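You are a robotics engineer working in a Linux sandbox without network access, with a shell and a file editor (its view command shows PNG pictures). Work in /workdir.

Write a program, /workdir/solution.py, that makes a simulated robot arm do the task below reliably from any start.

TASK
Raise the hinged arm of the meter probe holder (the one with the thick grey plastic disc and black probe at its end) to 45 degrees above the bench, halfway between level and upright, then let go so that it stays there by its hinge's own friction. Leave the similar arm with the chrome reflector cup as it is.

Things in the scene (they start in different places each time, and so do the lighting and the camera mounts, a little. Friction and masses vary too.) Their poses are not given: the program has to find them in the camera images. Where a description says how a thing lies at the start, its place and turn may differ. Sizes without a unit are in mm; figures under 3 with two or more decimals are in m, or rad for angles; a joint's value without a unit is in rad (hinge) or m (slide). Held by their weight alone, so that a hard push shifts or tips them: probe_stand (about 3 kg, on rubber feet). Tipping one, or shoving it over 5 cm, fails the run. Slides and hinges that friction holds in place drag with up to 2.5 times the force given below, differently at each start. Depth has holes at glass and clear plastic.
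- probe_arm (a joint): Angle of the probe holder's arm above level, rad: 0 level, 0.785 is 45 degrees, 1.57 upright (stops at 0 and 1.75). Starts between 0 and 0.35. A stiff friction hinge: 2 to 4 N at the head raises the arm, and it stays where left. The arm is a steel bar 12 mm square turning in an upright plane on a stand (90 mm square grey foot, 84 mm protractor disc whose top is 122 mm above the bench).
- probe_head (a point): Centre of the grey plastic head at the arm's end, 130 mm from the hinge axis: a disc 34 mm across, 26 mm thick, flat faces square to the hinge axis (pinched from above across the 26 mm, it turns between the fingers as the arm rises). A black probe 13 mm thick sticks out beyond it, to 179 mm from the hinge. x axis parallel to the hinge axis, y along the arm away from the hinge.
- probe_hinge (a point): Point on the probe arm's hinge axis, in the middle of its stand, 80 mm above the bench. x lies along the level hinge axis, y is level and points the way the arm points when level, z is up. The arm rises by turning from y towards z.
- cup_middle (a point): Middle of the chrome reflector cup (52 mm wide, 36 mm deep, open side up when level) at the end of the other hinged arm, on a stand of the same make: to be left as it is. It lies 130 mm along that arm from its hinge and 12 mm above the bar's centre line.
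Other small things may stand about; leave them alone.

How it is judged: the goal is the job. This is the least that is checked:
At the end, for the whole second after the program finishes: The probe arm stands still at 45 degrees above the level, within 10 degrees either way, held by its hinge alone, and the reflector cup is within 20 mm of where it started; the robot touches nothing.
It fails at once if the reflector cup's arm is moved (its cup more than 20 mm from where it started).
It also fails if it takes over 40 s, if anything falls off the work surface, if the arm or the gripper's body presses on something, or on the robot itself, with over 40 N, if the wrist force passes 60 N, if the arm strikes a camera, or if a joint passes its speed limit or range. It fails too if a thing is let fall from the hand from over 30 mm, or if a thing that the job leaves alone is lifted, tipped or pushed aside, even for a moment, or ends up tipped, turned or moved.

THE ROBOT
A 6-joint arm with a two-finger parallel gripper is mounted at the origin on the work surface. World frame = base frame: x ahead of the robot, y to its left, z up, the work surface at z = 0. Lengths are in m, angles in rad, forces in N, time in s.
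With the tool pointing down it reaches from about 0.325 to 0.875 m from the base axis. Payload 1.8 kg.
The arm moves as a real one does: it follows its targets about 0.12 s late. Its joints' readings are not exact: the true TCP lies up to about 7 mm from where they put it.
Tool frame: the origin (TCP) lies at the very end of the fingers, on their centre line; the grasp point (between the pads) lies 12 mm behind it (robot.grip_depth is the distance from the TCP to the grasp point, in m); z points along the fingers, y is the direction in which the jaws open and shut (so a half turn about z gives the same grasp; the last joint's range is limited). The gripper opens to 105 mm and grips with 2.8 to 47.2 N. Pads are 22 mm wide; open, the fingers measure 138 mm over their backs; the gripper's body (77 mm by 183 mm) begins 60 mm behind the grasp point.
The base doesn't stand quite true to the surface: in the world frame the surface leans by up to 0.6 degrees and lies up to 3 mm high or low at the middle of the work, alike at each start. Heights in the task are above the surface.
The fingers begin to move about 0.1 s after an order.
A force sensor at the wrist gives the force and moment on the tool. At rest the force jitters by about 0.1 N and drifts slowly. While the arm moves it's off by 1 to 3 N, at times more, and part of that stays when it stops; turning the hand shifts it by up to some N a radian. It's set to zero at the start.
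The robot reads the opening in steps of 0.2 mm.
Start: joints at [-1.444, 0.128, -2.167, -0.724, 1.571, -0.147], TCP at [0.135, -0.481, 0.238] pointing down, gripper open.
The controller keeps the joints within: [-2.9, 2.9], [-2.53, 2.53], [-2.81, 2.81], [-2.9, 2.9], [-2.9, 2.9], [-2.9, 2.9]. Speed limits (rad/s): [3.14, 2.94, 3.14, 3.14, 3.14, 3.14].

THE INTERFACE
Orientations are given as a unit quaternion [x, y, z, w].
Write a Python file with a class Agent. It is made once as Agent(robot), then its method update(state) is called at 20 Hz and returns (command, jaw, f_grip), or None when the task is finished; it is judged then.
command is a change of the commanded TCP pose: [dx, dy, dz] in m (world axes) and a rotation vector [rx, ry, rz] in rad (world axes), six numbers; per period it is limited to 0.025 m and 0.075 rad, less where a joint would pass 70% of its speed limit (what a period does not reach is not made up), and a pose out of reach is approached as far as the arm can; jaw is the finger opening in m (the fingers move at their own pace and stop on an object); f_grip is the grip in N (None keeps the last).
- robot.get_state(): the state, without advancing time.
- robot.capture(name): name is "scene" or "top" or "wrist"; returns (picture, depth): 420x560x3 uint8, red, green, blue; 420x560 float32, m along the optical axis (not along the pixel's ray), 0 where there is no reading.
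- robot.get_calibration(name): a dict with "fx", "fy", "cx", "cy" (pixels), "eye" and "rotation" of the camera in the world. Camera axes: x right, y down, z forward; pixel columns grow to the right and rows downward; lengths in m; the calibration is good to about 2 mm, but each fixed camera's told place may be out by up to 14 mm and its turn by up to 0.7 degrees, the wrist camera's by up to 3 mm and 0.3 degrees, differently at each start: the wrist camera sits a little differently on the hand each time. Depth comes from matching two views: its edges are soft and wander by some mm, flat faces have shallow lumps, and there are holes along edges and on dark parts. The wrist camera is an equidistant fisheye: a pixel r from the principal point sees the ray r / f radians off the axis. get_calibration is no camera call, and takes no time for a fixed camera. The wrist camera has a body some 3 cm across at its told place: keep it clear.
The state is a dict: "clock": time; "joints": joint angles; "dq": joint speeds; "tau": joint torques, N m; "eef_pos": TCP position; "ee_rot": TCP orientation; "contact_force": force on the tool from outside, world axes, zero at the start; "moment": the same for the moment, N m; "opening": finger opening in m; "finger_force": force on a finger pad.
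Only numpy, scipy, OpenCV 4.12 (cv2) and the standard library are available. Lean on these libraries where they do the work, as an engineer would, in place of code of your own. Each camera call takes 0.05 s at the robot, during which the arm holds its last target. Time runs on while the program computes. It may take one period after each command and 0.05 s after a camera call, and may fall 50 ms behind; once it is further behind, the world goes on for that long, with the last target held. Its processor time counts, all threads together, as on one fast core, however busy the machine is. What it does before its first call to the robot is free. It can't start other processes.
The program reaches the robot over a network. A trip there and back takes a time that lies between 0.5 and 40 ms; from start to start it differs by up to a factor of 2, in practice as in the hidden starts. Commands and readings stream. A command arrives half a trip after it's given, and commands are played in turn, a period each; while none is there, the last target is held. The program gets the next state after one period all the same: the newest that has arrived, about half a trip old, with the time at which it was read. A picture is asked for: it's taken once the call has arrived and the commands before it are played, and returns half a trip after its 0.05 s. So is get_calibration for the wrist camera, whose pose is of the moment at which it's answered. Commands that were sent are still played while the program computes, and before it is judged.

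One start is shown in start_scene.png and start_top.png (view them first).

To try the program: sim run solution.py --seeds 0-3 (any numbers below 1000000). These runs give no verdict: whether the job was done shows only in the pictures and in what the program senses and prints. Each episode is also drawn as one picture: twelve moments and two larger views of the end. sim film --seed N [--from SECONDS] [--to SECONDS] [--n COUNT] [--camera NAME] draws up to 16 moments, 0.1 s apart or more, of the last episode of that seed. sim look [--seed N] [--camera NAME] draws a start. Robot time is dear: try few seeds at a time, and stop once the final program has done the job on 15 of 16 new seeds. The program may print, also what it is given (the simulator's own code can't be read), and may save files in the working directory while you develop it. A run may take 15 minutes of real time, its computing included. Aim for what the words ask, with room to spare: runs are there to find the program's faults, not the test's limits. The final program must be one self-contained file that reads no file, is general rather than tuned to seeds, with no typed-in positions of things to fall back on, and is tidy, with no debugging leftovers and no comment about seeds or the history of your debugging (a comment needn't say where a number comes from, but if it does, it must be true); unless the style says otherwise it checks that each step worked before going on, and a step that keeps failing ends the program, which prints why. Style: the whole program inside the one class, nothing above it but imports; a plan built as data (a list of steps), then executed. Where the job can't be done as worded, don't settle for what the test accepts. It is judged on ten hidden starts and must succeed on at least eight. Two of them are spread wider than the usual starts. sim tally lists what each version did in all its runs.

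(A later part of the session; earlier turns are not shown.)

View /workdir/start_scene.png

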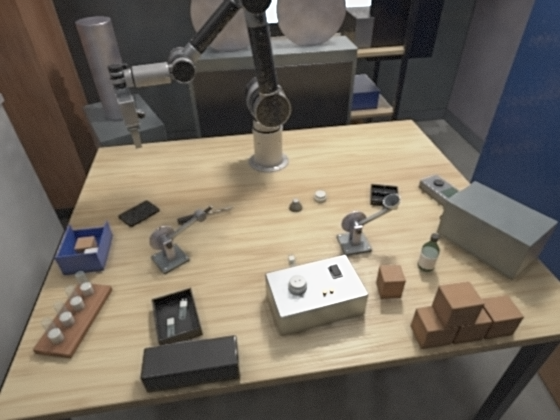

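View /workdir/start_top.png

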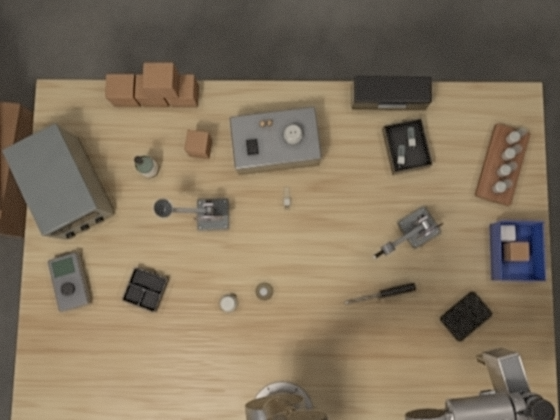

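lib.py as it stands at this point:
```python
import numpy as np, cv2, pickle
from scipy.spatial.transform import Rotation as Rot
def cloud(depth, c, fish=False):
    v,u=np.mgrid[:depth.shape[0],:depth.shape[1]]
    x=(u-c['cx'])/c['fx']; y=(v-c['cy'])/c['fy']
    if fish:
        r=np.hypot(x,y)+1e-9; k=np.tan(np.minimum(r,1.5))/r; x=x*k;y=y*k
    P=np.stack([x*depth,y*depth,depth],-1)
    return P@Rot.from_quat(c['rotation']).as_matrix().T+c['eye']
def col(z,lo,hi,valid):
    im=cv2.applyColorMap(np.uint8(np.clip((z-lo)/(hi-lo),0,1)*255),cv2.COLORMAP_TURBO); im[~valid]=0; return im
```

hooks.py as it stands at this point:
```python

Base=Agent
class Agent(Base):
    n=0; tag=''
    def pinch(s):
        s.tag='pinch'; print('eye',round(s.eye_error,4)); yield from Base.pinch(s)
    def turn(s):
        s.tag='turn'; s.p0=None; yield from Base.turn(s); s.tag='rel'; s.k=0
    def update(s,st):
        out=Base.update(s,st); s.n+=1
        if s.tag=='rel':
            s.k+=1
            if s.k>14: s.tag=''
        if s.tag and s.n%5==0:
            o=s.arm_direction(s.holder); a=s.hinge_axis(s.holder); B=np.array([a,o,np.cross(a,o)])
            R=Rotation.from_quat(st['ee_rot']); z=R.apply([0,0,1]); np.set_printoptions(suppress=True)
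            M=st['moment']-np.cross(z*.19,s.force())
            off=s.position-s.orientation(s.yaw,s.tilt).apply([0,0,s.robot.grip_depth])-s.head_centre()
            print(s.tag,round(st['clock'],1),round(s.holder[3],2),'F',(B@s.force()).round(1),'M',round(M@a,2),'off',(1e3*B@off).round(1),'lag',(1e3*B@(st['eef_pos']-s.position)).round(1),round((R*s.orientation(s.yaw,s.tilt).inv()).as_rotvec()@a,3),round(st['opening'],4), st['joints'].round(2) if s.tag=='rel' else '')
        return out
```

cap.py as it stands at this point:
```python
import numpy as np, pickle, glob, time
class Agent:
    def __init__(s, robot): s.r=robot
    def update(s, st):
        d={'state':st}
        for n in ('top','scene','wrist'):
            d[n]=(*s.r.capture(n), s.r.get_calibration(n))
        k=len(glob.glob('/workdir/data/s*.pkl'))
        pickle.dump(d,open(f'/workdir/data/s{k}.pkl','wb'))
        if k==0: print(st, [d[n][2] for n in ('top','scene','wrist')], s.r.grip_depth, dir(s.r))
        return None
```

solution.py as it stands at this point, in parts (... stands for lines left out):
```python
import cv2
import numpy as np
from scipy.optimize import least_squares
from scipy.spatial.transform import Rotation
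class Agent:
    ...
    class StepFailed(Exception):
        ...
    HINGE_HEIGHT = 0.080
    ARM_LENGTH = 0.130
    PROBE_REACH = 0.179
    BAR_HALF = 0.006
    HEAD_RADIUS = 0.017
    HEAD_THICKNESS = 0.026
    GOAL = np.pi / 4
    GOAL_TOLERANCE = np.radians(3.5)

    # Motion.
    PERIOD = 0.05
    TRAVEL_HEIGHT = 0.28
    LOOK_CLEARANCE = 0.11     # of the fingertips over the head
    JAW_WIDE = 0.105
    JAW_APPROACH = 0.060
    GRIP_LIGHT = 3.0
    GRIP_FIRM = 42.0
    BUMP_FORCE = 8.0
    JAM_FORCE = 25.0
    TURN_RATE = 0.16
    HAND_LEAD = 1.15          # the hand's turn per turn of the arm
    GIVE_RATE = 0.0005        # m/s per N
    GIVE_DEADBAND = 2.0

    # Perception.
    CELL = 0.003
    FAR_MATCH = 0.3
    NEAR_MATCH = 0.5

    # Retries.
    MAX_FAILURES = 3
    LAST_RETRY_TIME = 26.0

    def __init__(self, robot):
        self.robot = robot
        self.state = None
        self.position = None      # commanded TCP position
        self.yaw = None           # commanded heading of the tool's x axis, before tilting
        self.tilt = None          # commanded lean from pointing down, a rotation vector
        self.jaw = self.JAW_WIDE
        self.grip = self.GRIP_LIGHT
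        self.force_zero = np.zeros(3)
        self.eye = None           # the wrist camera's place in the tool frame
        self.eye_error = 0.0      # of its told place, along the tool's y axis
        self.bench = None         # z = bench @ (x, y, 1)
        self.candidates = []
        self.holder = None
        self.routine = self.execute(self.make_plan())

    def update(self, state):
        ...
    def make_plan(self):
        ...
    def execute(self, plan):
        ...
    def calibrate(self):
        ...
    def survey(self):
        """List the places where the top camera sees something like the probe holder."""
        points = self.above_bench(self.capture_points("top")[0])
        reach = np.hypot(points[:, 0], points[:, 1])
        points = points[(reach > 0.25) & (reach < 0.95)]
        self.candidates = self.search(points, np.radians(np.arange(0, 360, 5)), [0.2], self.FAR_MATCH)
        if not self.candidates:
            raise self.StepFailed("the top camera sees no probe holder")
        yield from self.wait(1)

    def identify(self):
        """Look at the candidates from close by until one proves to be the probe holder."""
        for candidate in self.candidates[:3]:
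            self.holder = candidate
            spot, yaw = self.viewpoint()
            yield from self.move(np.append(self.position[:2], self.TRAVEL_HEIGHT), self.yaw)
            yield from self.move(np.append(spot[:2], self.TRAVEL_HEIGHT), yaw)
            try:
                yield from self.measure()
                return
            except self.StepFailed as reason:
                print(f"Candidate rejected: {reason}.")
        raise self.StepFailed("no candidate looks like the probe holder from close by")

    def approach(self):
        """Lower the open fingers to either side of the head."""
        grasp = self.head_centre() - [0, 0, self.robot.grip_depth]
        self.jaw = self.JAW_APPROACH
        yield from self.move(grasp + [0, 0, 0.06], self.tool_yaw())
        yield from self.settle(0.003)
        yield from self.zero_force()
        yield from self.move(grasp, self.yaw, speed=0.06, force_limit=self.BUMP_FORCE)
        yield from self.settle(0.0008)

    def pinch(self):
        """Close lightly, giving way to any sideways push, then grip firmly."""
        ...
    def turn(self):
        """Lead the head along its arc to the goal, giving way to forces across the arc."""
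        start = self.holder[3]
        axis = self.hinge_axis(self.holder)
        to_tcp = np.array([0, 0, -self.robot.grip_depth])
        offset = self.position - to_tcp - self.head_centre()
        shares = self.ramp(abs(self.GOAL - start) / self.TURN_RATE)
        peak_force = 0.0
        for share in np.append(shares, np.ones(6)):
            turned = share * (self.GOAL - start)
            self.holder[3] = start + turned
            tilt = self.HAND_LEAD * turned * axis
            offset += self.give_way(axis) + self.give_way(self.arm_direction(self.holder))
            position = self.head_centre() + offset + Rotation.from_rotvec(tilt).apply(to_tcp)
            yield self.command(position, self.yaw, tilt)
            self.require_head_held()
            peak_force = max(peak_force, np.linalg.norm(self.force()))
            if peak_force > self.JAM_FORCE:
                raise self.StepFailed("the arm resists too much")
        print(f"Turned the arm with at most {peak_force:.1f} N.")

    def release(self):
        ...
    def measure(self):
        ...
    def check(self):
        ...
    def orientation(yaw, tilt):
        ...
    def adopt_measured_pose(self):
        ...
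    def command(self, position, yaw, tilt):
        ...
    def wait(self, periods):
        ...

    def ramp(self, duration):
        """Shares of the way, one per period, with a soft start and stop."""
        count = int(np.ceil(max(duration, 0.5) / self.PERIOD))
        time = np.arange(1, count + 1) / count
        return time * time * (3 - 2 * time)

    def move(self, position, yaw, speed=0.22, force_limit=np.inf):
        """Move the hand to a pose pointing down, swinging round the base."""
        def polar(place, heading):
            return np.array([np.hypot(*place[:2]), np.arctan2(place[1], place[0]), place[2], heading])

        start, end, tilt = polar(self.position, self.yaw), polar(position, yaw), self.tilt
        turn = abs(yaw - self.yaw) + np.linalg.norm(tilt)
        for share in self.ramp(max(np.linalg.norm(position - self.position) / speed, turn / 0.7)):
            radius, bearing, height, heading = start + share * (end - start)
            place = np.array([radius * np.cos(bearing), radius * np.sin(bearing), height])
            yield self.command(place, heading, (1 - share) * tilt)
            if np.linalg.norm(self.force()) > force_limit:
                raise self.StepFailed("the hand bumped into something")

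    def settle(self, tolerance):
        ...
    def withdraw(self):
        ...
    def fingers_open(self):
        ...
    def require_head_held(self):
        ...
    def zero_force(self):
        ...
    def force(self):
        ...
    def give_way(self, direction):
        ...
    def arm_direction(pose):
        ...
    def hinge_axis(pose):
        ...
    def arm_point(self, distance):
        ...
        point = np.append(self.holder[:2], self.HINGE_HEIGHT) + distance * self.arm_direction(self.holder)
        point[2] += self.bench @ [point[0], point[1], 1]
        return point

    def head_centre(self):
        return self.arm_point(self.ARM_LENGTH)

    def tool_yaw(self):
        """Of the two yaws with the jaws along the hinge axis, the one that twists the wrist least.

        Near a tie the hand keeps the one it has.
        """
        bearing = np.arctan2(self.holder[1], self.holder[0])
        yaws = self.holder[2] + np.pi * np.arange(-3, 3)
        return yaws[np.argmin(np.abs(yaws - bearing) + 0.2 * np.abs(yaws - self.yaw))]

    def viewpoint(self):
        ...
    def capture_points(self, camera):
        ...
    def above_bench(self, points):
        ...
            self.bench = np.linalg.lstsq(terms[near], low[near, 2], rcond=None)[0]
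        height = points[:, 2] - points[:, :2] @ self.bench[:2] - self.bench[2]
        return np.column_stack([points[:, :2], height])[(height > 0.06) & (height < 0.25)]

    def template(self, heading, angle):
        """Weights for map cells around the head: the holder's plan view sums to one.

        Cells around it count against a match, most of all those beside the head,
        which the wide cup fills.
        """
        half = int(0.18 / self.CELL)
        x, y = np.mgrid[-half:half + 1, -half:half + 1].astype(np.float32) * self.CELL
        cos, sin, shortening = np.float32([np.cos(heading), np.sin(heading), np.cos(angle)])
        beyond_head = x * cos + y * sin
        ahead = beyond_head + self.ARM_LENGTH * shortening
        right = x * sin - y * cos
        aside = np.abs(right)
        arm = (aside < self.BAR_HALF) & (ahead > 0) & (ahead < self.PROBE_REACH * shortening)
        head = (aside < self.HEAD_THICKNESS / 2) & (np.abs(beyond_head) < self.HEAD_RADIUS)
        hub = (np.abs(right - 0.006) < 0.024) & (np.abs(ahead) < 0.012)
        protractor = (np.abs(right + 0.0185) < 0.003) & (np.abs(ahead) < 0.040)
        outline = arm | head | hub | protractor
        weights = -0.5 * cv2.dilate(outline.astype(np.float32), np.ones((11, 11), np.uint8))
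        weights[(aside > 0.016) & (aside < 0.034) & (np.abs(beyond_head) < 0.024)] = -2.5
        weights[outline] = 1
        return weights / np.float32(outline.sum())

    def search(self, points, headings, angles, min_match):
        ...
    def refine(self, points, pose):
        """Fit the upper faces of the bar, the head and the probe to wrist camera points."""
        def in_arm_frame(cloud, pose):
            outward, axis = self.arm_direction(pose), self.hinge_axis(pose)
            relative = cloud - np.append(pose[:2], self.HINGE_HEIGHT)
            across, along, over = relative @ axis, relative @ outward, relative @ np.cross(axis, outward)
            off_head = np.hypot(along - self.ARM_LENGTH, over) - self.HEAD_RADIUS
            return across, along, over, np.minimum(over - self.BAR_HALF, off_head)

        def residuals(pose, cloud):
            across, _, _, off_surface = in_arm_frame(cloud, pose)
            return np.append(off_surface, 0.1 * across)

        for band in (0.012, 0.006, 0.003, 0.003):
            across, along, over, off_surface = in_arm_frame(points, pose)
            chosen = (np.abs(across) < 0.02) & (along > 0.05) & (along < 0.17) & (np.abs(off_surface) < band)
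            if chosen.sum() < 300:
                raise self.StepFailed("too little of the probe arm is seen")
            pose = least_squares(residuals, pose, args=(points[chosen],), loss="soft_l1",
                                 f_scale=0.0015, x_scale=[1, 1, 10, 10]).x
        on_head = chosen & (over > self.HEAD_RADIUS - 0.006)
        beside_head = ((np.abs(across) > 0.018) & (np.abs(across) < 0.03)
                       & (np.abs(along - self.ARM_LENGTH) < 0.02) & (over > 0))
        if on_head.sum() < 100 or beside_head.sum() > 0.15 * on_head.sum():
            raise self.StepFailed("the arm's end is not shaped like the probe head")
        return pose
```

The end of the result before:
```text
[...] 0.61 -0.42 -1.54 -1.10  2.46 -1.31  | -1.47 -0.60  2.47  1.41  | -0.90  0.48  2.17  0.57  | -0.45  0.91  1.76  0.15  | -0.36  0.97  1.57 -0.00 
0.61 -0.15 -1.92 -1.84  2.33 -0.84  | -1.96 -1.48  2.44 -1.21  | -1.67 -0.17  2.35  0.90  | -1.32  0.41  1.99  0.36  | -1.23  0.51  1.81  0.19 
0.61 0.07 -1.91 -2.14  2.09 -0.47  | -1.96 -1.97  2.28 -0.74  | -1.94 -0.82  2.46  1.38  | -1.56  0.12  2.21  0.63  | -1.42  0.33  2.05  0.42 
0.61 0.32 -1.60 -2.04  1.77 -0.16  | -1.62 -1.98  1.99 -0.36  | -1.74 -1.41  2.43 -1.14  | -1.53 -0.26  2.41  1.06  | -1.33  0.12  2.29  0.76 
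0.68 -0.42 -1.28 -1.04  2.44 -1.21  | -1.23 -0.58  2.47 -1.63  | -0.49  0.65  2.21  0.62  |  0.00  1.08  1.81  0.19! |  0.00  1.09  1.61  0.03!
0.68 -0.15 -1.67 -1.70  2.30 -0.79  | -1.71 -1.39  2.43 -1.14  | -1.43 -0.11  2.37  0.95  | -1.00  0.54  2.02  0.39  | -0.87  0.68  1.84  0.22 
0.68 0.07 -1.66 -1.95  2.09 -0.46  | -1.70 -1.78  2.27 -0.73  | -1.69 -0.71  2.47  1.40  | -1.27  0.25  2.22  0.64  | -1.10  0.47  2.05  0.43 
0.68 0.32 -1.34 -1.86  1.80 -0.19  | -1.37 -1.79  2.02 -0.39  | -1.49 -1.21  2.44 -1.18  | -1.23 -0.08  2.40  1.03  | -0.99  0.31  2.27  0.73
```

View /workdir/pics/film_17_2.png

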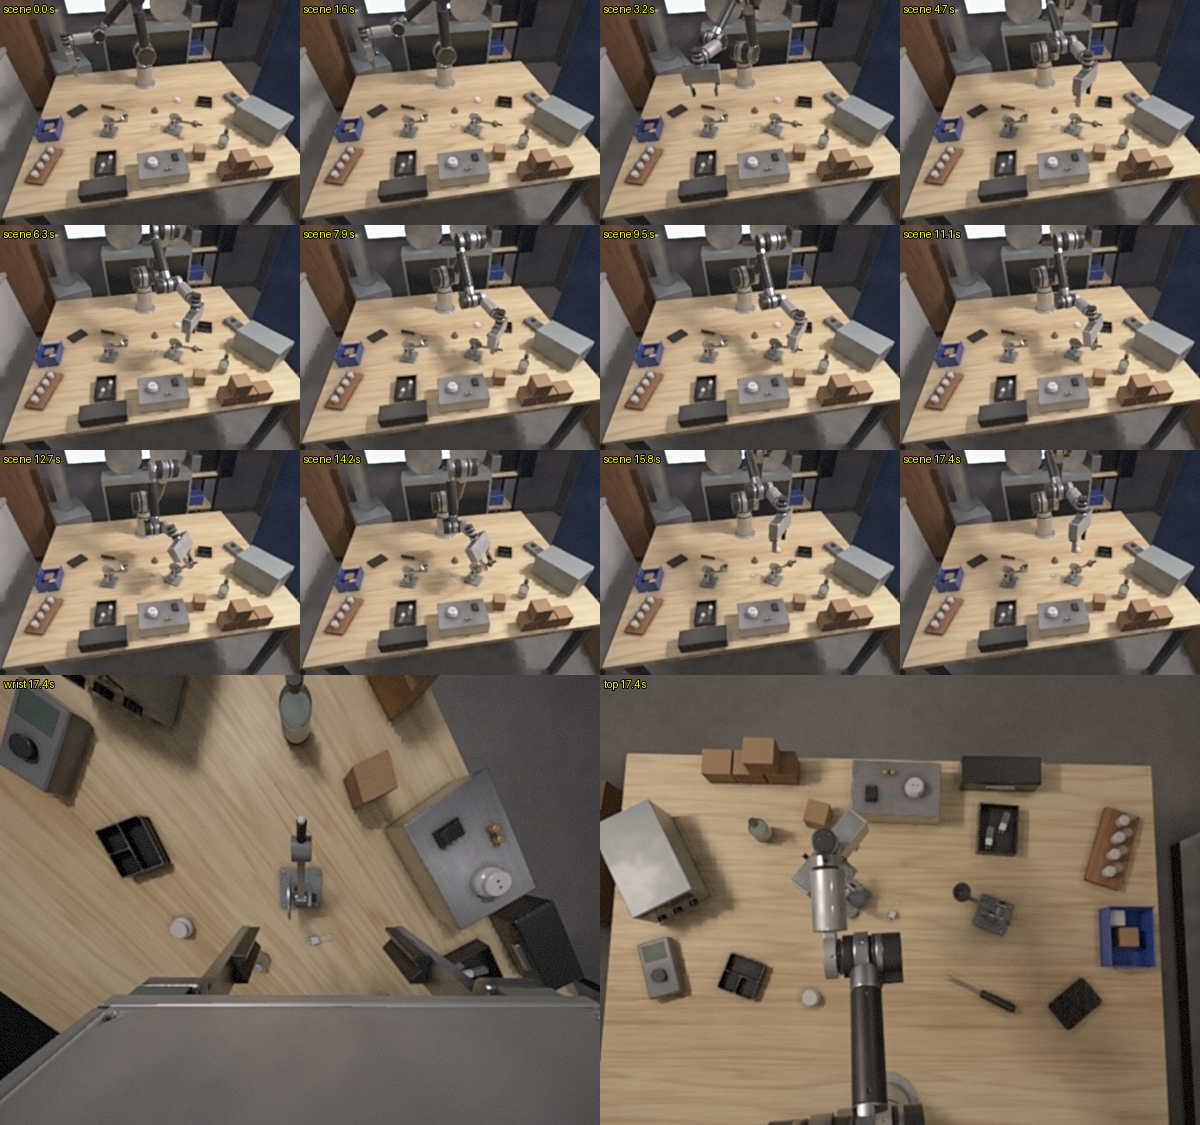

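```bash
cd /workdir; python3 - <<'E'
s=open('solution.py').read()
def rep(a,b):
    global s
    assert s.count(a)==1,a
    s=s.replace(a,b)
rep('''    GIVE_RATE =''','''    PRE_LEAN = 0.4            # share of the hand's turn that lies before upright
    GIVE_RATE =''')
rep('''        self.candidates = []
        self.holder''','''        self.overview = None      # the top camera's points above the bench
        self.candidates = []
        self.crowded = True       # whether something tall stands near the head
        self.holder''')
rep('''        points = points[(reach > 0.25) & (reach < 0.95)]
        self.candidates = self.search(points, np.radians(np.arange(0, 360, 5)), [0.2], self.FAR_MATCH)
''','''        self.overview = points[(reach > 0.25) & (reach < 0.95)]
        headings = np.radians(np.arange(0, 360, 5))
        self.candidates = self.search(self.overview, headings, [0.2], self.FAR_MATCH)
''')
rep('''            self.holder = candidate
''','''            self.holder = candidate
            self.crowded = self.tall_things_near_head()
''')
rep('''        """Lower the open fingers to either side of the head."""
        grasp = self.head_centre() - [0, 0, self.robot.grip_depth]
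        self.jaw = self.JAW_APPROACH
        yield from self.move(grasp + [0, 0, 0.06], self.tool_yaw())
''','''        """Lower the open fingers to either side of the head.

        Where there is room the hand starts leaning away from the hinge, so that its
        turn ends nearer upright and well within the joints' ranges.
        """
        lean = 0.0 if self.crowded else self.PRE_LEAN * self.HAND_LEAD * (self.GOAL - self.holder[3])
        tilt = -lean * self.hinge_axis(self.holder)
        grasp = self.grasp_position(tilt)
        self.jaw = self.JAW_APPROACH
        yield from self.move(grasp + [0, 0, 0.06], self.tool_yaw(), tilt)
''')
rep("self.move(grasp, self.yaw, speed","self.move(grasp, self.yaw, tilt, speed")
rep('''        start = self.holder[3]
''','''        start, start_tilt = self.holder[3], self.tilt
''')
rep('''        to_tcp = np.array([0, 0, -self.robot.grip_depth])
        offset = self.position - to_tcp - self.head_centre()
''','''        offset = self.position - self.grasp_position(start_tilt)
''')
rep("tilt = self.HAND_LEAD * turned * axis","tilt = start_tilt + self.HAND_LEAD * turned * axis")
rep('''            position = self.head_centre() + offset + Rotation.from_rotvec(tilt).apply(to_tcp)
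            yield self.command(position, self.yaw, tilt)''','''            yield self.command(self.grasp_position(tilt) + offset, self.yaw, tilt)''')
rep('''yaw, speed=0.22, force_limit=np.inf):
        """Move the hand to a pose pointing down, swinging round the base."""''','''yaw, tilt=(0, 0, 0), speed=0.22, force_limit=np.inf):
        """Move the hand to a pose, swinging round the base."""''')
rep('''        start, end, tilt = polar(self.position, self.yaw), polar(position, yaw), self.tilt
        turn = abs(yaw - self.yaw) + np.linalg.norm(tilt)
        for share in self.ramp(max(np.linalg.norm(position - self.position) / speed, turn / 0.7)):
''','''        start, end = polar(self.position, self.yaw), polar(position, yaw)
        start_tilt, tilt_change = self.tilt, tilt - self.tilt
        duration = max(np.linalg.norm(position - self.position) / speed,
                       abs(yaw - self.yaw) / 0.7, np.linalg.norm(tilt_change) / 0.4)
        for share in self.ramp(duration):
''')
rep("(1 - share) * tilt)","start_tilt + share * tilt_change)")
rep('''    def tool_yaw(self):''','''    def grasp_position(self, tilt):
        """TCP position that puts the pads of the tilted hand on the head's centre."""
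        return self.head_centre() + Rotation.from_rotvec(tilt).apply([0, 0, -self.robot.grip_depth])

    def tall_things_near_head(self):
        """Whether anything but the holder could be in the way of the leaning gripper's body."""
        relative = self.overview - self.head_centre()
        relative[:, 2] = self.overview[:, 2] - self.HINGE_HEIGHT - self.ARM_LENGTH * np.sin(self.holder[3])
        distance = np.hypot(relative[:, 0], relative[:, 1])
        own = (np.abs(relative @ self.hinge_axis(self.holder)) < 0.035) & (
            (distance < 0.06) | (relative[:, :2] @ self.arm_direction(self.holder)[:2] < 0))
        return ((distance < 0.15) & (relative[:, 2] > 0.03) & ~own).sum() > 5

    def tool_yaw(self):''')
rep('''        relative = self.overview - self.head_centre()
        relative[:, 2] = self.overview[:, 2] - self.HINGE_HEIGHT - self.ARM_LENGTH * np.sin(self.holder[3])
''','''        outward = self.arm_direction(self.holder)
        relative = self.overview - np.append(self.holder[:2], self.HINGE_HEIGHT) - self.ARM_LENGTH * outward
''')
rep('''        own = (np.abs(relative @ self.hinge_axis(self.holder)) < 0.035) & (
            (distance < 0.06) | (relative[:, :2] @ self.arm_direction(self.holder)[:2] < 0))
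''','''        in_line = np.abs(relative @ self.hinge_axis(self.holder)) < 0.035
        own = in_line & (relative[:, :2] @ outward[:2] < 0.06)
''')
open('solution.py','w').write(s)
h=open('hooks.py').read().replace("print('eye',","print('crowded',s.crowded,'eye',").replace("s.n%5==0","s.n%8==0")
open('hooks.py','w').write(h)
E
cat solution.py hooks.py > dbg.py; sim run dbg.py --seeds 2-5
```

```text
seed 2: ran (17.77 s, 0.57 s of it while the program computed)
  peaks (forces smoothed over 0.04 s; joint_speed as a share of its limit): {'wrist_N': 9.52, 'joint_speed': 0.42}
  printed:
    Hinge at (0.552, 0.109), heading 52.6, arm at 13.1 degrees.
    crowded False eye 0.0023
    pinch 8.3 0.23 F [-0.2 -0.  -0.1] M 0.2 off [ 0. -0.  0.] lag [ 0.  -0.   0.6] 0.002 0.06 
    pinch 8.7 0.23 F [-0.1  0.1 -0.2] M 0.17 off [ 0. -0.  0.] lag [ 0.2 -0.1  0.7] 0.002 0.0544 
    pinch 9.1 0.23 F [ 0.   0.1 -0.1] M 0.17 off [ 0. -0.  0.] lag [ 0.2 -0.1  0.7] 0.002 0.0305 
    pinch 9.5 0.23 F [-2.2 -0.   0.7] M 0.21 off [-0.1 -0.   0. ] lag [ 0.1 -0.1  0.7] 0.002 0.0259 
    turn 9.9 0.23 F [-1.9  1.2  2.1] M 0.22 off [-0.1  0.  -0. ] lag [ 0.2 -0.2 -0. ] -0.004 0.0259 
    turn 10.3 0.27 F [ 3.3  5.4 -0.3] M -0.47 off [-0.1  0.4 -0. ] lag [-0.2 -1.1 -4.3] -0.028 0.0259 
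    turn 10.7 0.34 F [ 2.7  3.8 -0.9] M -0.61 off [ 0.1  0.9 -0.1] lag [-0.3 -1.7 -5.5] -0.042 0.0259 
    turn 11.1 0.43 F [ 0.3  0.2 -0.7] M -0.58 off [ 0.1  0.9 -0.1] lag [-0.  -1.7 -4.9] -0.05 0.0259 
    turn 11.5 0.52 F [ 1.4  0.1 -0.3] M -0.59 off [ 0.1  0.9 -0.2] lag [-0.  -1.7 -5.1] -0.053 0.0259 
    turn 11.9 0.61 F [ 1.7  0.2 -0.1] M -0.7 off [ 0.1  0.9 -0.3] lag [ 0.1 -1.6 -4.8] -0.051 0.0259 
    turn 12.3 0.69 F [ 1.5 -0.3 -0.6] M -0.73 off [ 0.1  0.8 -0.4] lag [ 0.1 -1.5 -3.8] -0.044 0.0259 
    turn 12.7 0.75 F [ 0.7 -3.2 -0.3] M -0.84 off [ 0.1  0.7 -0.4] lag [ 0.2 -1.1 -2.5] -0.03 0.0259 
    turn 13.1 0.78 F [ 0.6 -8.3 -0.7] M -0.75 off [ 0.1 -0.2 -0.4] lag [0.3 0.1 0.4] -0.011 0.0259 
    turn 13.5 0.79 F [-0.1 -9.1 -1.7] M -0.58 off [ 0.1 -1.6 -0.4] lag [0.2 1.6 2.4] 0.002 0.0259 
    Turned the arm with at most 9.5 N.
    rel 13.9 0.79 F [ 0.2  0.2 -0.1] M -0.27 off [ 0.1 -0.9  0.1] lag [0.6 3.9 2.7] 0.014 0.0564 [ 0.08  0.61 -2.06 -1.37  1.86 -0.8 ]
    Hinge at (0.550, 0.111), heading 50.2, arm at 46.0 degrees.
    Done: the probe arm stands at the goal.
seed 3: ran (18.46 s, 0.37 s of it while the program computed)
  peaks (forces smoothed over 0.04 s; joint_speed as a share of its limit): {'wrist_N': 7.99, 'joint_speed': 0.34}
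  printed:
    Hinge at (0.496, -0.362), heading 73.5, arm at 2.1 degrees.
    crowded False eye 0.0016
    pinch 7.3 0.04 F [-0.1 -0.2 -0.2] M 0.25 off [0. 0. 0.] lag [ 0.1 -0.2  0.4] -0.002 0.0571 
    pinch 7.8 0.04 F [ 0.1 -0.1 -0.1] M 0.25 off [0. 0. 0.] lag [ 0.1 -0.2  0.5] -0.002 0.0336 
    pinch 8.2 0.04 F [-4.2  1.5  4. ] M 0.23 off [-0.5  0.  -0. ] lag [ 0.1 -0.1  0.2] -0.002 0.0261 
    turn 8.6 0.04 F [-1.7 -0.3  2.1] M 0.25 off [-0.7  0.  -0. ] lag [ 0.2 -0.2 -0.1] -0.005 0.0259 
    turn 8.9 0.06 F [-0.8 -5.  -5.2] M 0.24 off [-0.7 -0.4  0. ] lag [ 0.1 -0.  -1.8] -0.024 0.0259 
    turn 9.3 0.12 F [ 5.6 -1.8 -2.8] M -0.15 off [-0.4 -0.6  0. ] lag [-0.5 -0.1 -2.5] -0.033 0.0259 
    turn 9.8 0.19 F [ 4.6 -1.2 -0.1] M -0.47 off [ 0.4 -0.6  0.1] lag [-2.  -0.2 -4.2] -0.044 0.0259 
    turn 10.2 0.27 F [-4.3  2.7 -1. ] M -0.59 off [ 0.3 -0.6  0.1] lag [-1.  -0.5 -5.5] -0.049 0.0259 
    turn 10.6 0.36 F [-4.3  2.6 -0.5] M -0.68 off [-0.2 -0.5  0.2] lag [-0.2 -0.8 -5.2] -0.054 0.0259 
    turn 10.9 0.46 F [-4.1  1.6 -0.9] M -0.77 off [-0.7 -0.5  0.2] lag [ 0.3 -0.9 -4.6] -0.055 0.0259 
    turn 11.3 0.55 F [-2.5 -0.2 -0.4] M -0.83 off [-0.9 -0.4  0.3] lag [ 0.4 -0.9 -4.1] -0.053 0.0259 
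    turn 11.8 0.64 F [-0.1 -3.5 -0.8] M -0.79 off [-0.9 -0.5  0.3] lag [ 0.4 -0.7 -3.5] -0.048 0.0259 
    turn 12.2 0.71 F [ 0.8 -3.6 -0.1] M -0.85 off [-0.9 -0.8  0.4] lag [ 0.4 -0.1 -2.8] -0.039 0.0259 
    turn 12.6 0.76 F [ 0.6 -2.   0.6] M -0.89 off [-0.9 -0.9  0.4] lag [ 0.4  0.2 -1.6] -0.027 0.0259 
    turn 12.9 0.78 F [ 1.8 -1.4 -0.3] M -1.03 off [-0.9 -0.9  0.4] lag [0.4 0.3 0.1] -0.013 0.0259 
    turn 13.3 0.79 F [ 2.5 -2.4  0.3] M -1.0 off [-0.9 -1.   0.4] lag [0.3 0.5 1.4] -0.003 0.0259 
    Turned the arm with at most 8.9 N.
    rel 13.8 0.79 F [0.2 0.  0.2] M -0.33 off [-0.9 -1.   0.4] lag [0.2 0.9 0.9] 0.001 0.0496 [-0.76  0.47 -1.84 -0.48  2.03  1.04]
    Hinge at (0.497, -0.362), heading 74.0, arm at 44.2 degrees.
    Done: the probe arm stands at the goal.
seed 4: ran (19.4 s, 0.41 s of it while the program computed)
  peaks (forces smoothed over 0.04 s; joint_speed as a share of its limit): {'wrist_N': 9.48, 'joint_speed': 0.31}
  printed:
    Hinge at (0.538, 0.264), heading 78.6, arm at 10.7 degrees.
    crowded True eye 0.0019
    pinch 8.5 0.19 F [-0.1  0.2  0.2] M 0.02 off [-0. -0.  0.] lag [-0.1 -0.2  0.6] 0.002 0.06 
    pinch 8.9 0.19 F [ 0.1 -0.  -0.2] M 0.05 off [-0. -0.  0.] lag [-0.1 -0.2  0.6] 0.002 0.0538 
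    pinch 9.3 0.19 F [ 0.4  0.  -0.1] M 0.04 off [-0. -0.  0.] lag [-0.1 -0.2  0.6] 0.002 0.0299 
    pinch 9.7 0.19 F [ 4.2  0.8 -0.9] M 0.08 off [ 0.4  0.  -0. ] lag [-0.4 -0.2  0.7] 0.002 0.0259 
    turn 10.1 0.19 F [ 4.3  0.7 -1. ] M 0.08 off [ 0.9  0.  -0. ] lag [-0.9 -0.2  0.1] -0.003 0.0259 
    turn 10.5 0.23 F [ 1.1  3.5 -1.8] M -0.57 off [ 1.1  0.1 -0. ] lag [-0.8 -0.7 -4.3] -0.023 0.0259 
    turn 10.9 0.29 F [-1.   2.6 -4.4] M -0.43 off [ 1.1  0.2 -0. ] lag [-0.6 -1.1 -4. ] -0.035 0.0259 
    turn 11.3 0.38 F [-4.8  0.8 -2.1] M -0.63 off [ 0.8  0.3 -0. ] lag [-0.1 -0.9 -4.3] -0.044 0.0259 
    turn 11.7 0.47 F [-3.7  1.1 -2. ] M -0.84 off [ 0.3  0.3 -0.1] lag [ 0.5 -0.8 -4.4] -0.048 0.0259 
    turn 12.1 0.56 F [-1.9  0.6 -1.6] M -0.82 off [ 0.2  0.3 -0.1] lag [ 0.6 -0.6 -4.2] -0.047 0.0259 
    turn 12.5 0.65 F [-1.6 -7.1 -1.7] M -0.6 off [ 0.2  0.  -0.1] lag [ 0.6 -0.  -2.2] -0.044 0.0259 
    turn 12.9 0.72 F [-2.7 -7.2 -1.2] M -0.79 off [ 0.1 -1.2 -0.1] lag [ 0.7  1.5 -0.5] -0.033 0.0259 
    turn 13.3 0.77 F [-1.5  1.8 -1.4] M -1.02 off [ 0.1 -1.4  0. ] lag [ 0.6  2.  -0.5] -0.016 0.0259 
    turn 13.7 0.79 F [ 0.2  5.7 -1.3] M -1.02 off [ 0.1 -0.9  0. ] lag [0.5 1.6 1.3] 0.002 0.0259 
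    Turned the arm with at most 9.9 N.
    rel 14.1 0.79 F [ 0.4  5.6 -1. ] M -1.05 off [ 0.1 -0.4  0. ] lag [0.5 1.1 1.6] 0.005 0.0259 [ 0.27  0.75 -2.03 -1.58  2.17 -0.98]
    rel 14.5 0.79 F [0.2 0.6 0.8] M -0.45 off [0.1 2.8 2.8] lag [ 0.2 -2.4 -1.4] 0.028 0.0598 [ 0.27  0.75 -2.03 -1.58  2.17 -0.98]
    Hinge at (0.539, 0.264), heading 79.5, arm at 44.9 degrees.
    Done: the probe arm stands at the goal.
seed 5: ran (15.62 s, 0.39 s of it while the program computed)
  peaks (forces smoothed over 0.04 s; joint_speed as a share of its limit): {'wrist_N': 8.38, 'joint_speed': 0.29}
  printed:
    Hinge at (0.507, -0.362), heading 86.5, arm at 20.3 degrees.
    crowded False eye 0.0026
    pinch 6.5 0.35 F [ 0.  -0.3  0.1] M 0.21 off [0. 0. 0.] lag [0.2 0.  0.5] -0.002 0.06 
    pinch 7.0 0.35 F [0.2 0.2 0.1] M 0.13 off [0. 0. 0.] lag [0.2 0.  0.5] -0.002 0.0515 
    pinch 7.3 0.35 F [-0.1  0.6  0.1] M 0.09 off [0. 0. 0.] lag [0.2 0.  0.5] -0.002 0.0276 
    pinch 7.8 0.35 F [-5.8  4.4  2.8] M 0.02 off [-0.7 -0.   0. ] lag [ 0.4 -0.   0.2] -0.002 0.0259 
    turn 8.2 0.36 F [-1.3 -0.   1.6] M 0.1 off [-0.7 -0.   0. ] lag [ 0.2 -0.1 -1.2] -0.014 0.0259 
    turn 8.6 0.42 F [ 5.9 -3.3 -0.2] M -0.43 off [-0.2 -0.3  0. ] lag [-1.9  0.2 -4.1] -0.038 0.0259 
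    turn 8.9 0.5 F [-4.9  7.4  1.1] M -0.71 off [-0.2 -0.   0. ] lag [-1.3 -0.3 -6.1] -0.048 0.0259 
    turn 9.3 0.59 F [-2.6  4.5  1.4] M -0.76 off [-0.6  0.6  0. ] lag [-1.  -0.7 -5.8] -0.055 0.0259 
    turn 9.8 0.68 F [-2.   2.8  1.7] M -0.66 off [-0.7  0.8 -0.1] lag [-0.9 -0.6 -4.9] -0.051 0.0259 
    turn 10.2 0.75 F [-2.5  3.4  1.9] M -0.85 off [-0.7  1.1 -0.1] lag [-0.8 -0.4 -3.2] -0.037 0.0259 
    turn 10.6 0.78 F [-4.4  3.4  2. ] M -0.88 off [-1.2  1.5 -0.2] lag [-0.1 -0.4 -0.3] -0.014 0.0259 
    Turned the arm with at most 9.0 N.
    rel 10.9 0.79 F [-2.1 -2.2  2.1] M -0.79 off [-1.4  1.5 -0.2] lag [-0.1 -0.2  1.1] -0.003 0.0259 [-0.7   0.44 -1.89 -0.58  1.81  0.91]
    rel 11.3 0.79 F [ 0.  -0.1  0.4] M -0.14 off [-1.4  4.1  2.3] lag [ 0.4 -1.8 -1.8] 0.011 0.0587 [-0.7   0.44 -1.89 -0.58  1.81  0.91]
    Hinge at (0.504, -0.361), heading 84.8, arm at 45.5 degrees.
    Done: the probe arm stands at the goal.
seed 2 drawn, picture: /workdir/pics/film_21_2.png
seed 3 drawn, picture: /workdir/pics/film_21_3.png
seed 4 drawn, picture: /workdir/pics/film_21_4.png
seed 5 drawn, picture: /workdir/pics/film_21_5.png
4 run
```

```bash
cd /workdir; sed -i 's/LAST_RETRY_TIME = 26.0/LAST_RETRY_TIME = 23.0/' solution.py
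cat solution.py - > f1.py <<'E'

Base=Agent
class Agent(Base):
    def survey(s):
        yield from Base.survey(s)
        print([c.round(2) for c in s.candidates])
        cup=[c for c in s.candidates[1:] if c[0]<.66 and 0.6<c[2]<2.4]
        s.candidates=[cup[0],s.candidates[0]]
E
cat solution.py - > f2.py <<'E'

Base=Agent
class Agent(Base):
    first=True
    def turn(s):
        if s.first: s.GOAL=.62
        s.first=False
        yield from Base.turn(s); s.GOAL=np.pi/4
E
sim run f1.py --seeds 7; sim run f2.py --seeds 6
```

```text
seed 7: ran (26.81 s, 0.52 s of it while the program computed)
  peaks (forces smoothed over 0.04 s; joint_speed as a share of its limit): {'wrist_N': 25.9, 'joint_speed': 0.23}
  printed:
    [array([ 0.47, -0.33,  1.4 ,  0.18]), array([0.53, 0.23, 1.92, 0.2 ]), array([0.88, 0.26, 1.75, 0.  ]), array([ 0.89, -0.21,  4.54,  0.  ]), array([0.5 , 0.35, 4.89, 0.03])]
    Hinge at (0.550, 0.189), heading 111.7, arm at 4.9 degrees.
    Step 'pinch' failed: the fingers are 20 mm apart, not on the head.
    Step 'measure' failed: the arm's end is not shaped like the probe head.
    Hinge at (0.550, 0.191), heading 111.4, arm at 4.4 degrees.
    Step 'check' failed: the arm is not at the goal.
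    Step 'turn' failed: the arm resists too much.
    Giving up: no tries or no time left for 'turn'.
seed 7 drawn, picture: /workdir/pics/film_22_7.png
1 run
seed 6: ran (28.39 s, 0.5 s of it while the program computed)
  peaks (forces smoothed over 0.04 s; joint_speed as a share of its limit): {'wrist_N': 6.46, 'joint_speed': 0.35}
  printed:
    Hinge at (0.463, 0.216), heading 76.3, arm at 2.5 degrees.
    Turned the arm with at most 7.1 N.
    Hinge at (0.463, 0.216), heading 76.1, arm at 35.5 degrees.
    Step 'check' failed: the arm is not at the goal.
    Turned the arm with at most 6.9 N.
    Hinge at (0.464, 0.217), heading 77.4, arm at 44.7 degrees.
    Done: the probe arm stands at the goal.
seed 6 drawn, picture: /workdir/pics/film_23_6.png
1 run
```

```bash
cd /workdir; cat solution.py - > f3.py <<'E'

Base=Agent
class Agent(Base):
    def make_plan(s): return Base.make_plan(s)[:2]+[('x',s.both,'x')]
    def both(s):
        import pickle
        cup=[c for c in s.candidates[1:] if c[0]<.66 and 0.6<c[2]<2.4]
        if not cup: print('nocup'); return
        for name,c in (('cup',cup[0]),):
            s.holder=c; spot,yaw=s.viewpoint()
            yield from s.move(np.append(s.position[:2],.28),s.yaw)
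            yield from s.move(np.append(spot[:2],.28),yaw)
            yield from s.move(spot,yaw); yield from s.settle(.002)
            pickle.dump(dict(v=(*s.robot.capture('wrist'),s.robot.get_calibration('wrist'),s.state),c=c),open(f'/workdir/data/{name}{c[2]:.2f}.pkl','wb'))
E
sim run f3.py --seeds 7,6,4,2 | grep -v peaks; cat > off2.py <<'E'
import pickle,glob,numpy as np,cv2
from lib import *
from solution import Agent
np.set_printoptions(suppress=True)
class R:
    grip_depth=.0115
    def capture(s,n): return s.d[n][:2]
    def get_calibration(s,n): return s.d[n][2]
r=R(); a=Agent(r)
V=[(f,d['v'],d['c'][2]) for f in sorted(glob.glob('data/cup*.pkl')) for d in [pickle.load(open(f,'rb'))]]
V+=[(f,v,float(f[6:11])) for f in sorted(glob.glob('data/w*.pkl')) for v in pickle.load(open(f,'rb'))['views'][1:]]
ims=[]
for f,v,h in V:
    r.d={'wrist':v}; p,_=a.capture_points('wrist'); e=v[3]['eef_pos']; p=a.above_bench(p[p[:,2]<e[2]-.01]); p=p[np.linalg.norm(p[:,:2]-e[:2],axis=1)<.2]
    hs=h+np.radians(np.arange(-12,13,3)); an=[0.15, 0.4, 0.6, 0.8, 0.95]
    m=max(t for t in np.arange(.1,.9,.05) if a.search(p,hs,an,t)) if 1 else 0
    c=a.search(p,hs,an,.2)[0]
    try: q=a.refine(p,c); ok='ACCEPT'
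    except Exception as ex: q=c; ok=ex
    print(f,round(m,2),c.round(3),q.round(3),ok)
    o,ax=a.arm_direction(q),a.hinge_axis(q); d=p-np.r_[q[:2],.08]; I=np.full((420,560,3),255,'u1')
    for l,al,n in zip(d@ax,d@o,d@np.cross(ax,o)):
        if abs(l)<.04: cv2.circle(I,(int(80+al*2200),int(130-n*2200)),1,(0,0,0),-1); cv2.circle(I,(int(80+al*2200),int(320+l*2200)),1,(0,0,255) if n>0 else (255,0,0),-1)
    cv2.circle(I,(366,130),37,(0,200,0),2)
    ims.append(np.vstack([v[0][...,::-1],I]))
cv2.imwrite('m.png',np.hstack(ims[:4]))
E
python3 off2.py
```

View /workdir/m.png

```text
seed 7: ran (7.24 s, 0.22 s of it while the program computed)
  printed:
    Done: the probe arm stands at the goal.
seed 6: ran (5.82 s, 0.28 s of it while the program computed)
  printed:
    Done: the probe arm stands at the goal.
seed 4: ran (5.9 s, 0.23 s of it while the program computed)
  printed:
    Done: the probe arm stands at the goal.
seed 2: ran (5.87 s, 0.4 s of it while the program computed)
  printed:
    Done: the probe arm stands at the goal.
seed 2 drawn, picture: /workdir/pics/film_27_2.png
seed 4 drawn, picture: /workdir/pics/film_27_4.png
seed 6 drawn, picture: /workdir/pics/film_27_6.png
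seed 7 drawn, picture: /workdir/pics/film_27_7.png
4 run
data/cup0.96.pkl 0.4 [ 0.536 -0.355  1.012  0.503] [ 0.536 -0.355  1.012  0.503] the arm's end is not shaped like the probe head
data/cup1.13.pkl 0.6 [ 0.486 -0.334  1.187  0.136] [ 0.487 -0.322  1.164  0.142] ACCEPT
data/cup1.31.pkl 0.65 [ 0.535 -0.327  1.361  0.   ] [ 0.535 -0.327  1.361  0.   ] the arm's end is not shaped like the probe head
data/cup1.92.pkl 0.6 [0.551 0.173 1.92  0.038] [0.55  0.188 1.951 0.084] ACCEPT
data/w0.917.pkl 0.75 [0.554 0.107 0.917 0.247] [0.556 0.105 0.947 0.231] ACCEPT
data/w1.461.pkl 0.65 [0.466 0.115 1.461 0.328] [0.469 0.118 1.452 0.317] ACCEPT
data/w2.089.pkl 0.75 [ 0.606 -0.204  2.089  0.017] [ 0.606 -0.2    2.106  0.008] ACCEPT
```

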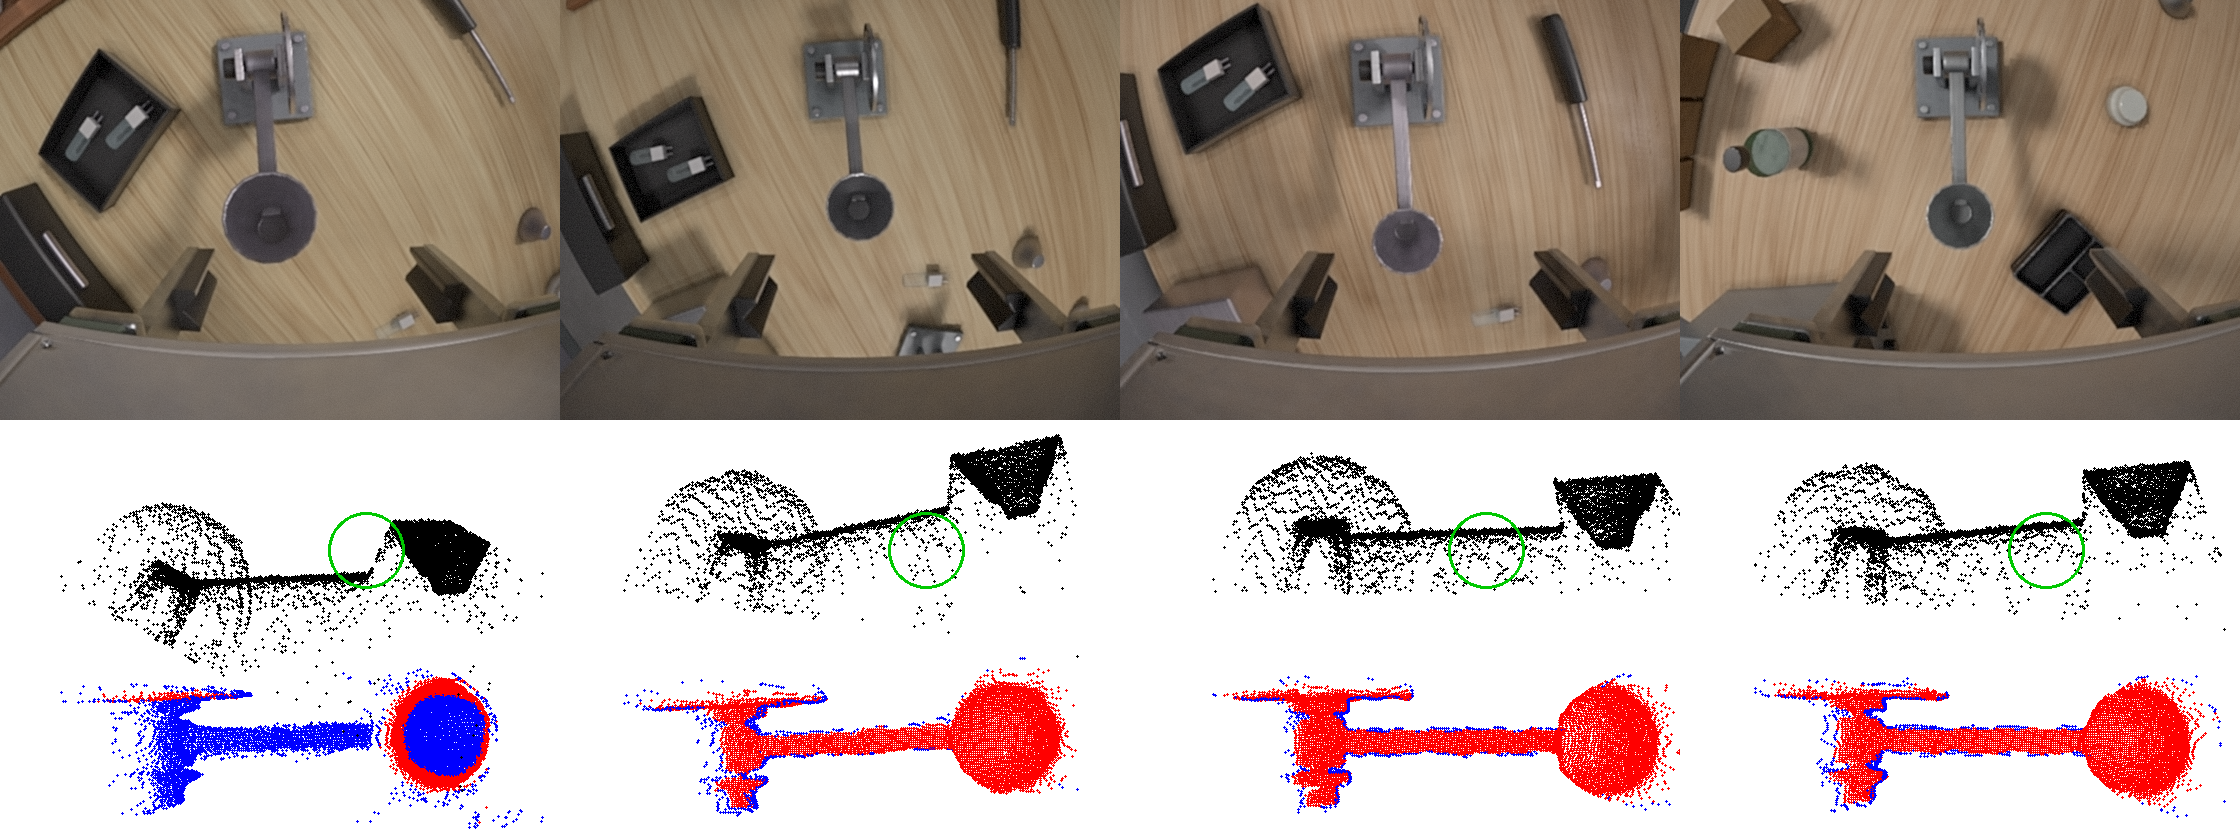

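```bash
cd /workdir; python3 - <<'E'
s=open('solution.py').read()
def rep(a,b):
    global s
    assert s.count(a)==1,a
    s=s.replace(a,b)
rep("(np.abs(beyond_head) < 0.024)] = -2.5","(beyond_head > -0.024) & (beyond_head < 0.05)] = -2.5")
rep('''those beside the head,
        which the wide cup fills.''','''those beside the head
        and the probe, which the wide cup fills.''')
i=s.index("        on_head = chosen"); 
s=s[:i]+'''
        across, along, over, off_surface = in_arm_frame(points, pose)
        fitting = (np.abs(off_surface) < 0.004) & (np.abs(across) < 0.016)
        arm_end = (np.abs(across) < 0.035) & (along > 0.10) & (along < 0.21) & (over > 0.003)
        crown = fitting & arm_end & (over > self.BAR_HALF + 0.005)
        print("DBG", crown.sum(), fitting[arm_end].mean())
        if crown.sum() < 100 or fitting[arm_end].mean() < self.MIN_FITTING:
            raise self.StepFailed("the arm's end is not shaped like the probe head")
        return pose
'''
rep('''to wrist camera points."""
        def in_arm''','''to wrist camera points.

        The fit must account for most points around the arm's end, which the cup's cannot.
        """
        def in_arm''')
rep("    NEAR_MATCH = 0.5\n","    NEAR_MATCH = 0.5\n    MIN_FITTING = 0.7\n")
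rep("LOOK_CLEARANCE = 0.11     #","LOOK_CLEARANCE = 0.12     #")
open('solution.py','w').write(s)
E
python3 off2.py; python3 - <<'E'
import pickle,numpy as np
from solution import Agent
class R:
    def capture(s,n): return s.d[n][:2]
    def get_calibration(s,n): return s.d[n][2]
r=R(); a=Agent(r)
for k in range(8):
    r.d=pickle.load(open(f'data/s{k}.pkl','rb')); next(a.survey())
    print(k,[(t,len(a.search(a.overview,np.radians(np.arange(0,360,5)),[.2],t))) for t in (.38,.5)],[c.round(2).tolist() for c in a.candidates])
E
```

```text
DBG 498 0.5221130221130221
data/cup0.96.pkl 0.25 [ 0.567 -0.302  1.117  0.589] [ 0.567 -0.302  1.117  0.589] the arm's end is not shaped like the probe head
data/cup1.13.pkl 0.25 [ 0.518 -0.224  1.082  0.   ] [ 0.518 -0.224  1.082  0.   ] too little of the probe arm is seen
DBG 0 0.30963491627779305
data/cup1.31.pkl 0.55 [ 0.528 -0.332  1.309  0.   ] [ 0.528 -0.332  1.309  0.   ] the arm's end is not shaped like the probe head
DBG 129 0.2023580365736285
data/cup1.92.pkl 0.4 [0.551 0.173 1.92  0.038] [0.551 0.173 1.92  0.038] the arm's end is not shaped like the probe head
DBG 1110 0.9776155717761558
data/w0.917.pkl 0.75 [0.554 0.107 0.917 0.247] [0.556 0.105 0.947 0.231] ACCEPT
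DBG 1132 0.9799511002444988
data/w1.461.pkl 0.65 [0.466 0.115 1.461 0.328] [0.469 0.118 1.452 0.317] ACCEPT
DBG 896 0.9739517153748412
data/w2.089.pkl 0.75 [ 0.606 -0.204  2.089  0.017] [ 0.606 -0.2    2.106  0.008] ACCEPT
0 [(0.38, 1), (0.5, 1)] [[0.49, -0.37, 1.22, 0.06], [0.88, 0.26, 1.75, 0.0], [0.54, 0.2, 4.45, 0.0], [0.5, 0.08, 1.31, 0.12]]
1 [(0.38, 2), (0.5, 1)] [[0.59, -0.18, 2.09, 0.0], [0.87, 0.29, 1.75, 0.0], [0.52, -0.06, 5.24, 0.0]]
2 [(0.38, 2), (0.5, 1)] [[0.56, 0.12, 0.87, 0.24], [0.9, -0.2, 4.54, 0.0], [0.52, -0.28, 1.13, 0.29], [0.58, -0.17, 4.19, 0.0]]
3 [(0.38, 1), (0.5, 1)] [[0.47, 0.12, 1.4, 0.32], [0.89, 0.26, 1.66, 0.0], [0.9, -0.21, 4.54, 0.0], [0.59, -0.2, 1.57, 0.0]]
4 [(0.38, 2), (0.5, 1)] [[0.53, 0.27, 1.31, 0.14], [0.55, -0.31, 0.96, 0.0], [0.88, 0.27, 1.75, 0.0]]
5 [(0.38, 2), (0.5, 1)] [[0.45, 0.21, 1.31, 0.07], [0.55, -0.29, 1.4, 0.0], [0.58, -0.15, 4.45, 0.0], [0.88, 0.27, 1.75, 0.0], [0.9, -0.22, 4.54, 0.0]]
6 [(0.38, 2), (0.5, 1)] [[0.5, -0.36, 1.48, 0.35], [0.57, 0.16, 1.05, 0.4], [0.89, 0.27, 1.75, 0.0]]
7 [(0.38, 2), (0.5, 1)] [[0.47, -0.33, 1.4, 0.18], [0.53, 0.23, 1.92, 0.14], [0.88, 0.27, 1.75, 0.0], [0.89, -0.23, 4.54, 0.0]]
```

```bash
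cd /workdir; sed -i '/DBG/d; s/MIN_FITTING = 0.7/MIN_FITTING = 0.8/' solution.py; (cat solution.py; sed -n '/^Base=/,$p' f1.py) > f4.py; sim run f4.py --seeds 7; sim run solution.py --seeds 100-107
```

```text
seed 7: ran (23.57 s, 0.47 s of it while the program computed)
  peaks (forces smoothed over 0.04 s; joint_speed as a share of its limit): {'wrist_N': 13.1, 'joint_speed': 0.25}
  printed:
    [array([ 0.47, -0.33,  1.4 ,  0.18]), array([0.53, 0.23, 1.92, 0.2 ]), array([0.88, 0.26, 1.75, 0.  ]), array([ 0.89, -0.21,  4.54,  0.  ]), array([0.5 , 0.35, 4.89, 0.03])]
    Candidate rejected: the wrist camera does not see the probe arm.
    Hinge at (0.471, -0.327), heading 81.6, arm at 9.6 degrees.
    Turned the arm with at most 14.3 N.
    Hinge at (0.471, -0.324), heading 81.5, arm at 45.1 degrees.
    Done: the probe arm stands at the goal.
seed 7 drawn, picture: /workdir/pics/film_28_7.png
1 run
seed 100: ran (18.96 s, 0.47 s of it while the program computed)
  peaks (forces smoothed over 0.04 s; joint_speed as a share of its limit): {'wrist_N': 13.23, 'joint_speed': 0.38}
  printed:
    Hinge at (0.590, 0.059), heading 49.9, arm at 3.8 degrees.
    Turned the arm with at most 12.9 N.
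    Hinge at (0.592, 0.057), heading 51.4, arm at 46.6 degrees.
    Done: the probe arm stands at the goal.
seed 101: ran (18.46 s, 0.46 s of it while the program computed)
  peaks (forces smoothed over 0.04 s; joint_speed as a share of its limit): {'wrist_N': 6.9, 'joint_speed': 0.35}
  printed:
    Hinge at (0.522, -0.344), heading 65.7, arm at 4.3 degrees.
    Turned the arm with at most 7.6 N.
    Hinge at (0.521, -0.344), heading 66.1, arm at 43.5 degrees.
    Done: the probe arm stands at the goal.
seed 102: ran (20.92 s, 0.44 s of it while the program computed)
  peaks (forces smoothed over 0.04 s; joint_speed as a share of its limit): {'wrist_N': 13.26, 'joint_speed': 0.23}
  printed:
    Hinge at (0.626, 0.141), heading 89.6, arm at 4.7 degrees.
    Turned the arm with at most 13.8 N.
    Hinge at (0.627, 0.141), heading 90.4, arm at 45.3 degrees.
    Done: the probe arm stands at the goal.
seed 103: ran (18.51 s, 0.47 s of it while the program computed)
  peaks (forces smoothed over 0.04 s; joint_speed as a share of its limit): {'wrist_N': 13.74, 'joint_speed': 0.34}
  printed:
    Hinge at (0.471, -0.209), heading 98.4, arm at 8.6 degrees.
    Turned the arm with at most 15.8 N.
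    Hinge at (0.471, -0.209), heading 98.8, arm at 43.1 degrees.
    Done: the probe arm stands at the goal.
seed 104: ran (18.77 s, 0.36 s of it while the program computed)
  peaks (forces smoothed over 0.04 s; joint_speed as a share of its limit): {'wrist_N': 5.84, 'joint_speed': 0.25}
  printed:
    Hinge at (0.483, 0.226), heading 104.0, arm at 16.5 degrees.
    Turned the arm with at most 6.3 N.
    Hinge at (0.483, 0.225), heading 104.5, arm at 44.1 degrees.
    Done: the probe arm stands at the goal.
seed 105: ran (20.22 s, 0.46 s of it while the program computed)
  peaks (forces smoothed over 0.04 s; joint_speed as a share of its limit): {'wrist_N': 12.59, 'joint_speed': 0.27}
  printed:
    Hinge at (0.517, 0.253), heading 84.8, arm at 5.4 degrees.
    Turned the arm with at most 13.1 N.
    Hinge at (0.516, 0.254), heading 84.4, arm at 45.2 degrees.
    Done: the probe arm stands at the goal.
seed 106: ran (18.99 s, 0.42 s of it while the program computed)
  peaks (forces smoothed over 0.04 s; joint_speed as a share of its limit): {'wrist_N': 8.28, 'joint_speed': 0.28}
  printed:
    Hinge at (0.481, -0.213), heading 90.5, arm at 1.0 degrees.
    Turned the arm with at most 8.8 N.
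    Hinge at (0.480, -0.212), heading 90.8, arm at 44.4 degrees.
    Done: the probe arm stands at the goal.
seed 107: ran (18.87 s, 0.38 s of it while the program computed)
  peaks (forces smoothed over 0.04 s; joint_speed as a share of its limit): {'wrist_N': 11.2, 'joint_speed': 0.22}
  printed:
    Hinge at (0.627, 0.144), heading 99.5, arm at 16.4 degrees.
    Turned the arm with at most 12.1 N.
    Hinge at (0.627, 0.145), heading 98.6, arm at 45.4 degrees.
    Done: the probe arm stands at the goal.
seed 100 drawn, picture: /workdir/pics/film_36_100.png
seed 101 drawn, picture: /workdir/pics/film_36_101.png
seed 102 drawn, picture: /workdir/pics/film_36_102.png
seed 103 drawn, picture: /workdir/pics/film_36_103.png
seed 104 drawn, picture: /workdir/pics/film_36_104.png
seed 105 drawn, picture: /workdir/pics/film_36_105.png
seed 106 drawn, picture: /workdir/pics/film_36_106.png
seed 107 drawn, picture: /workdir/pics/film_36_107.png
8 run
```

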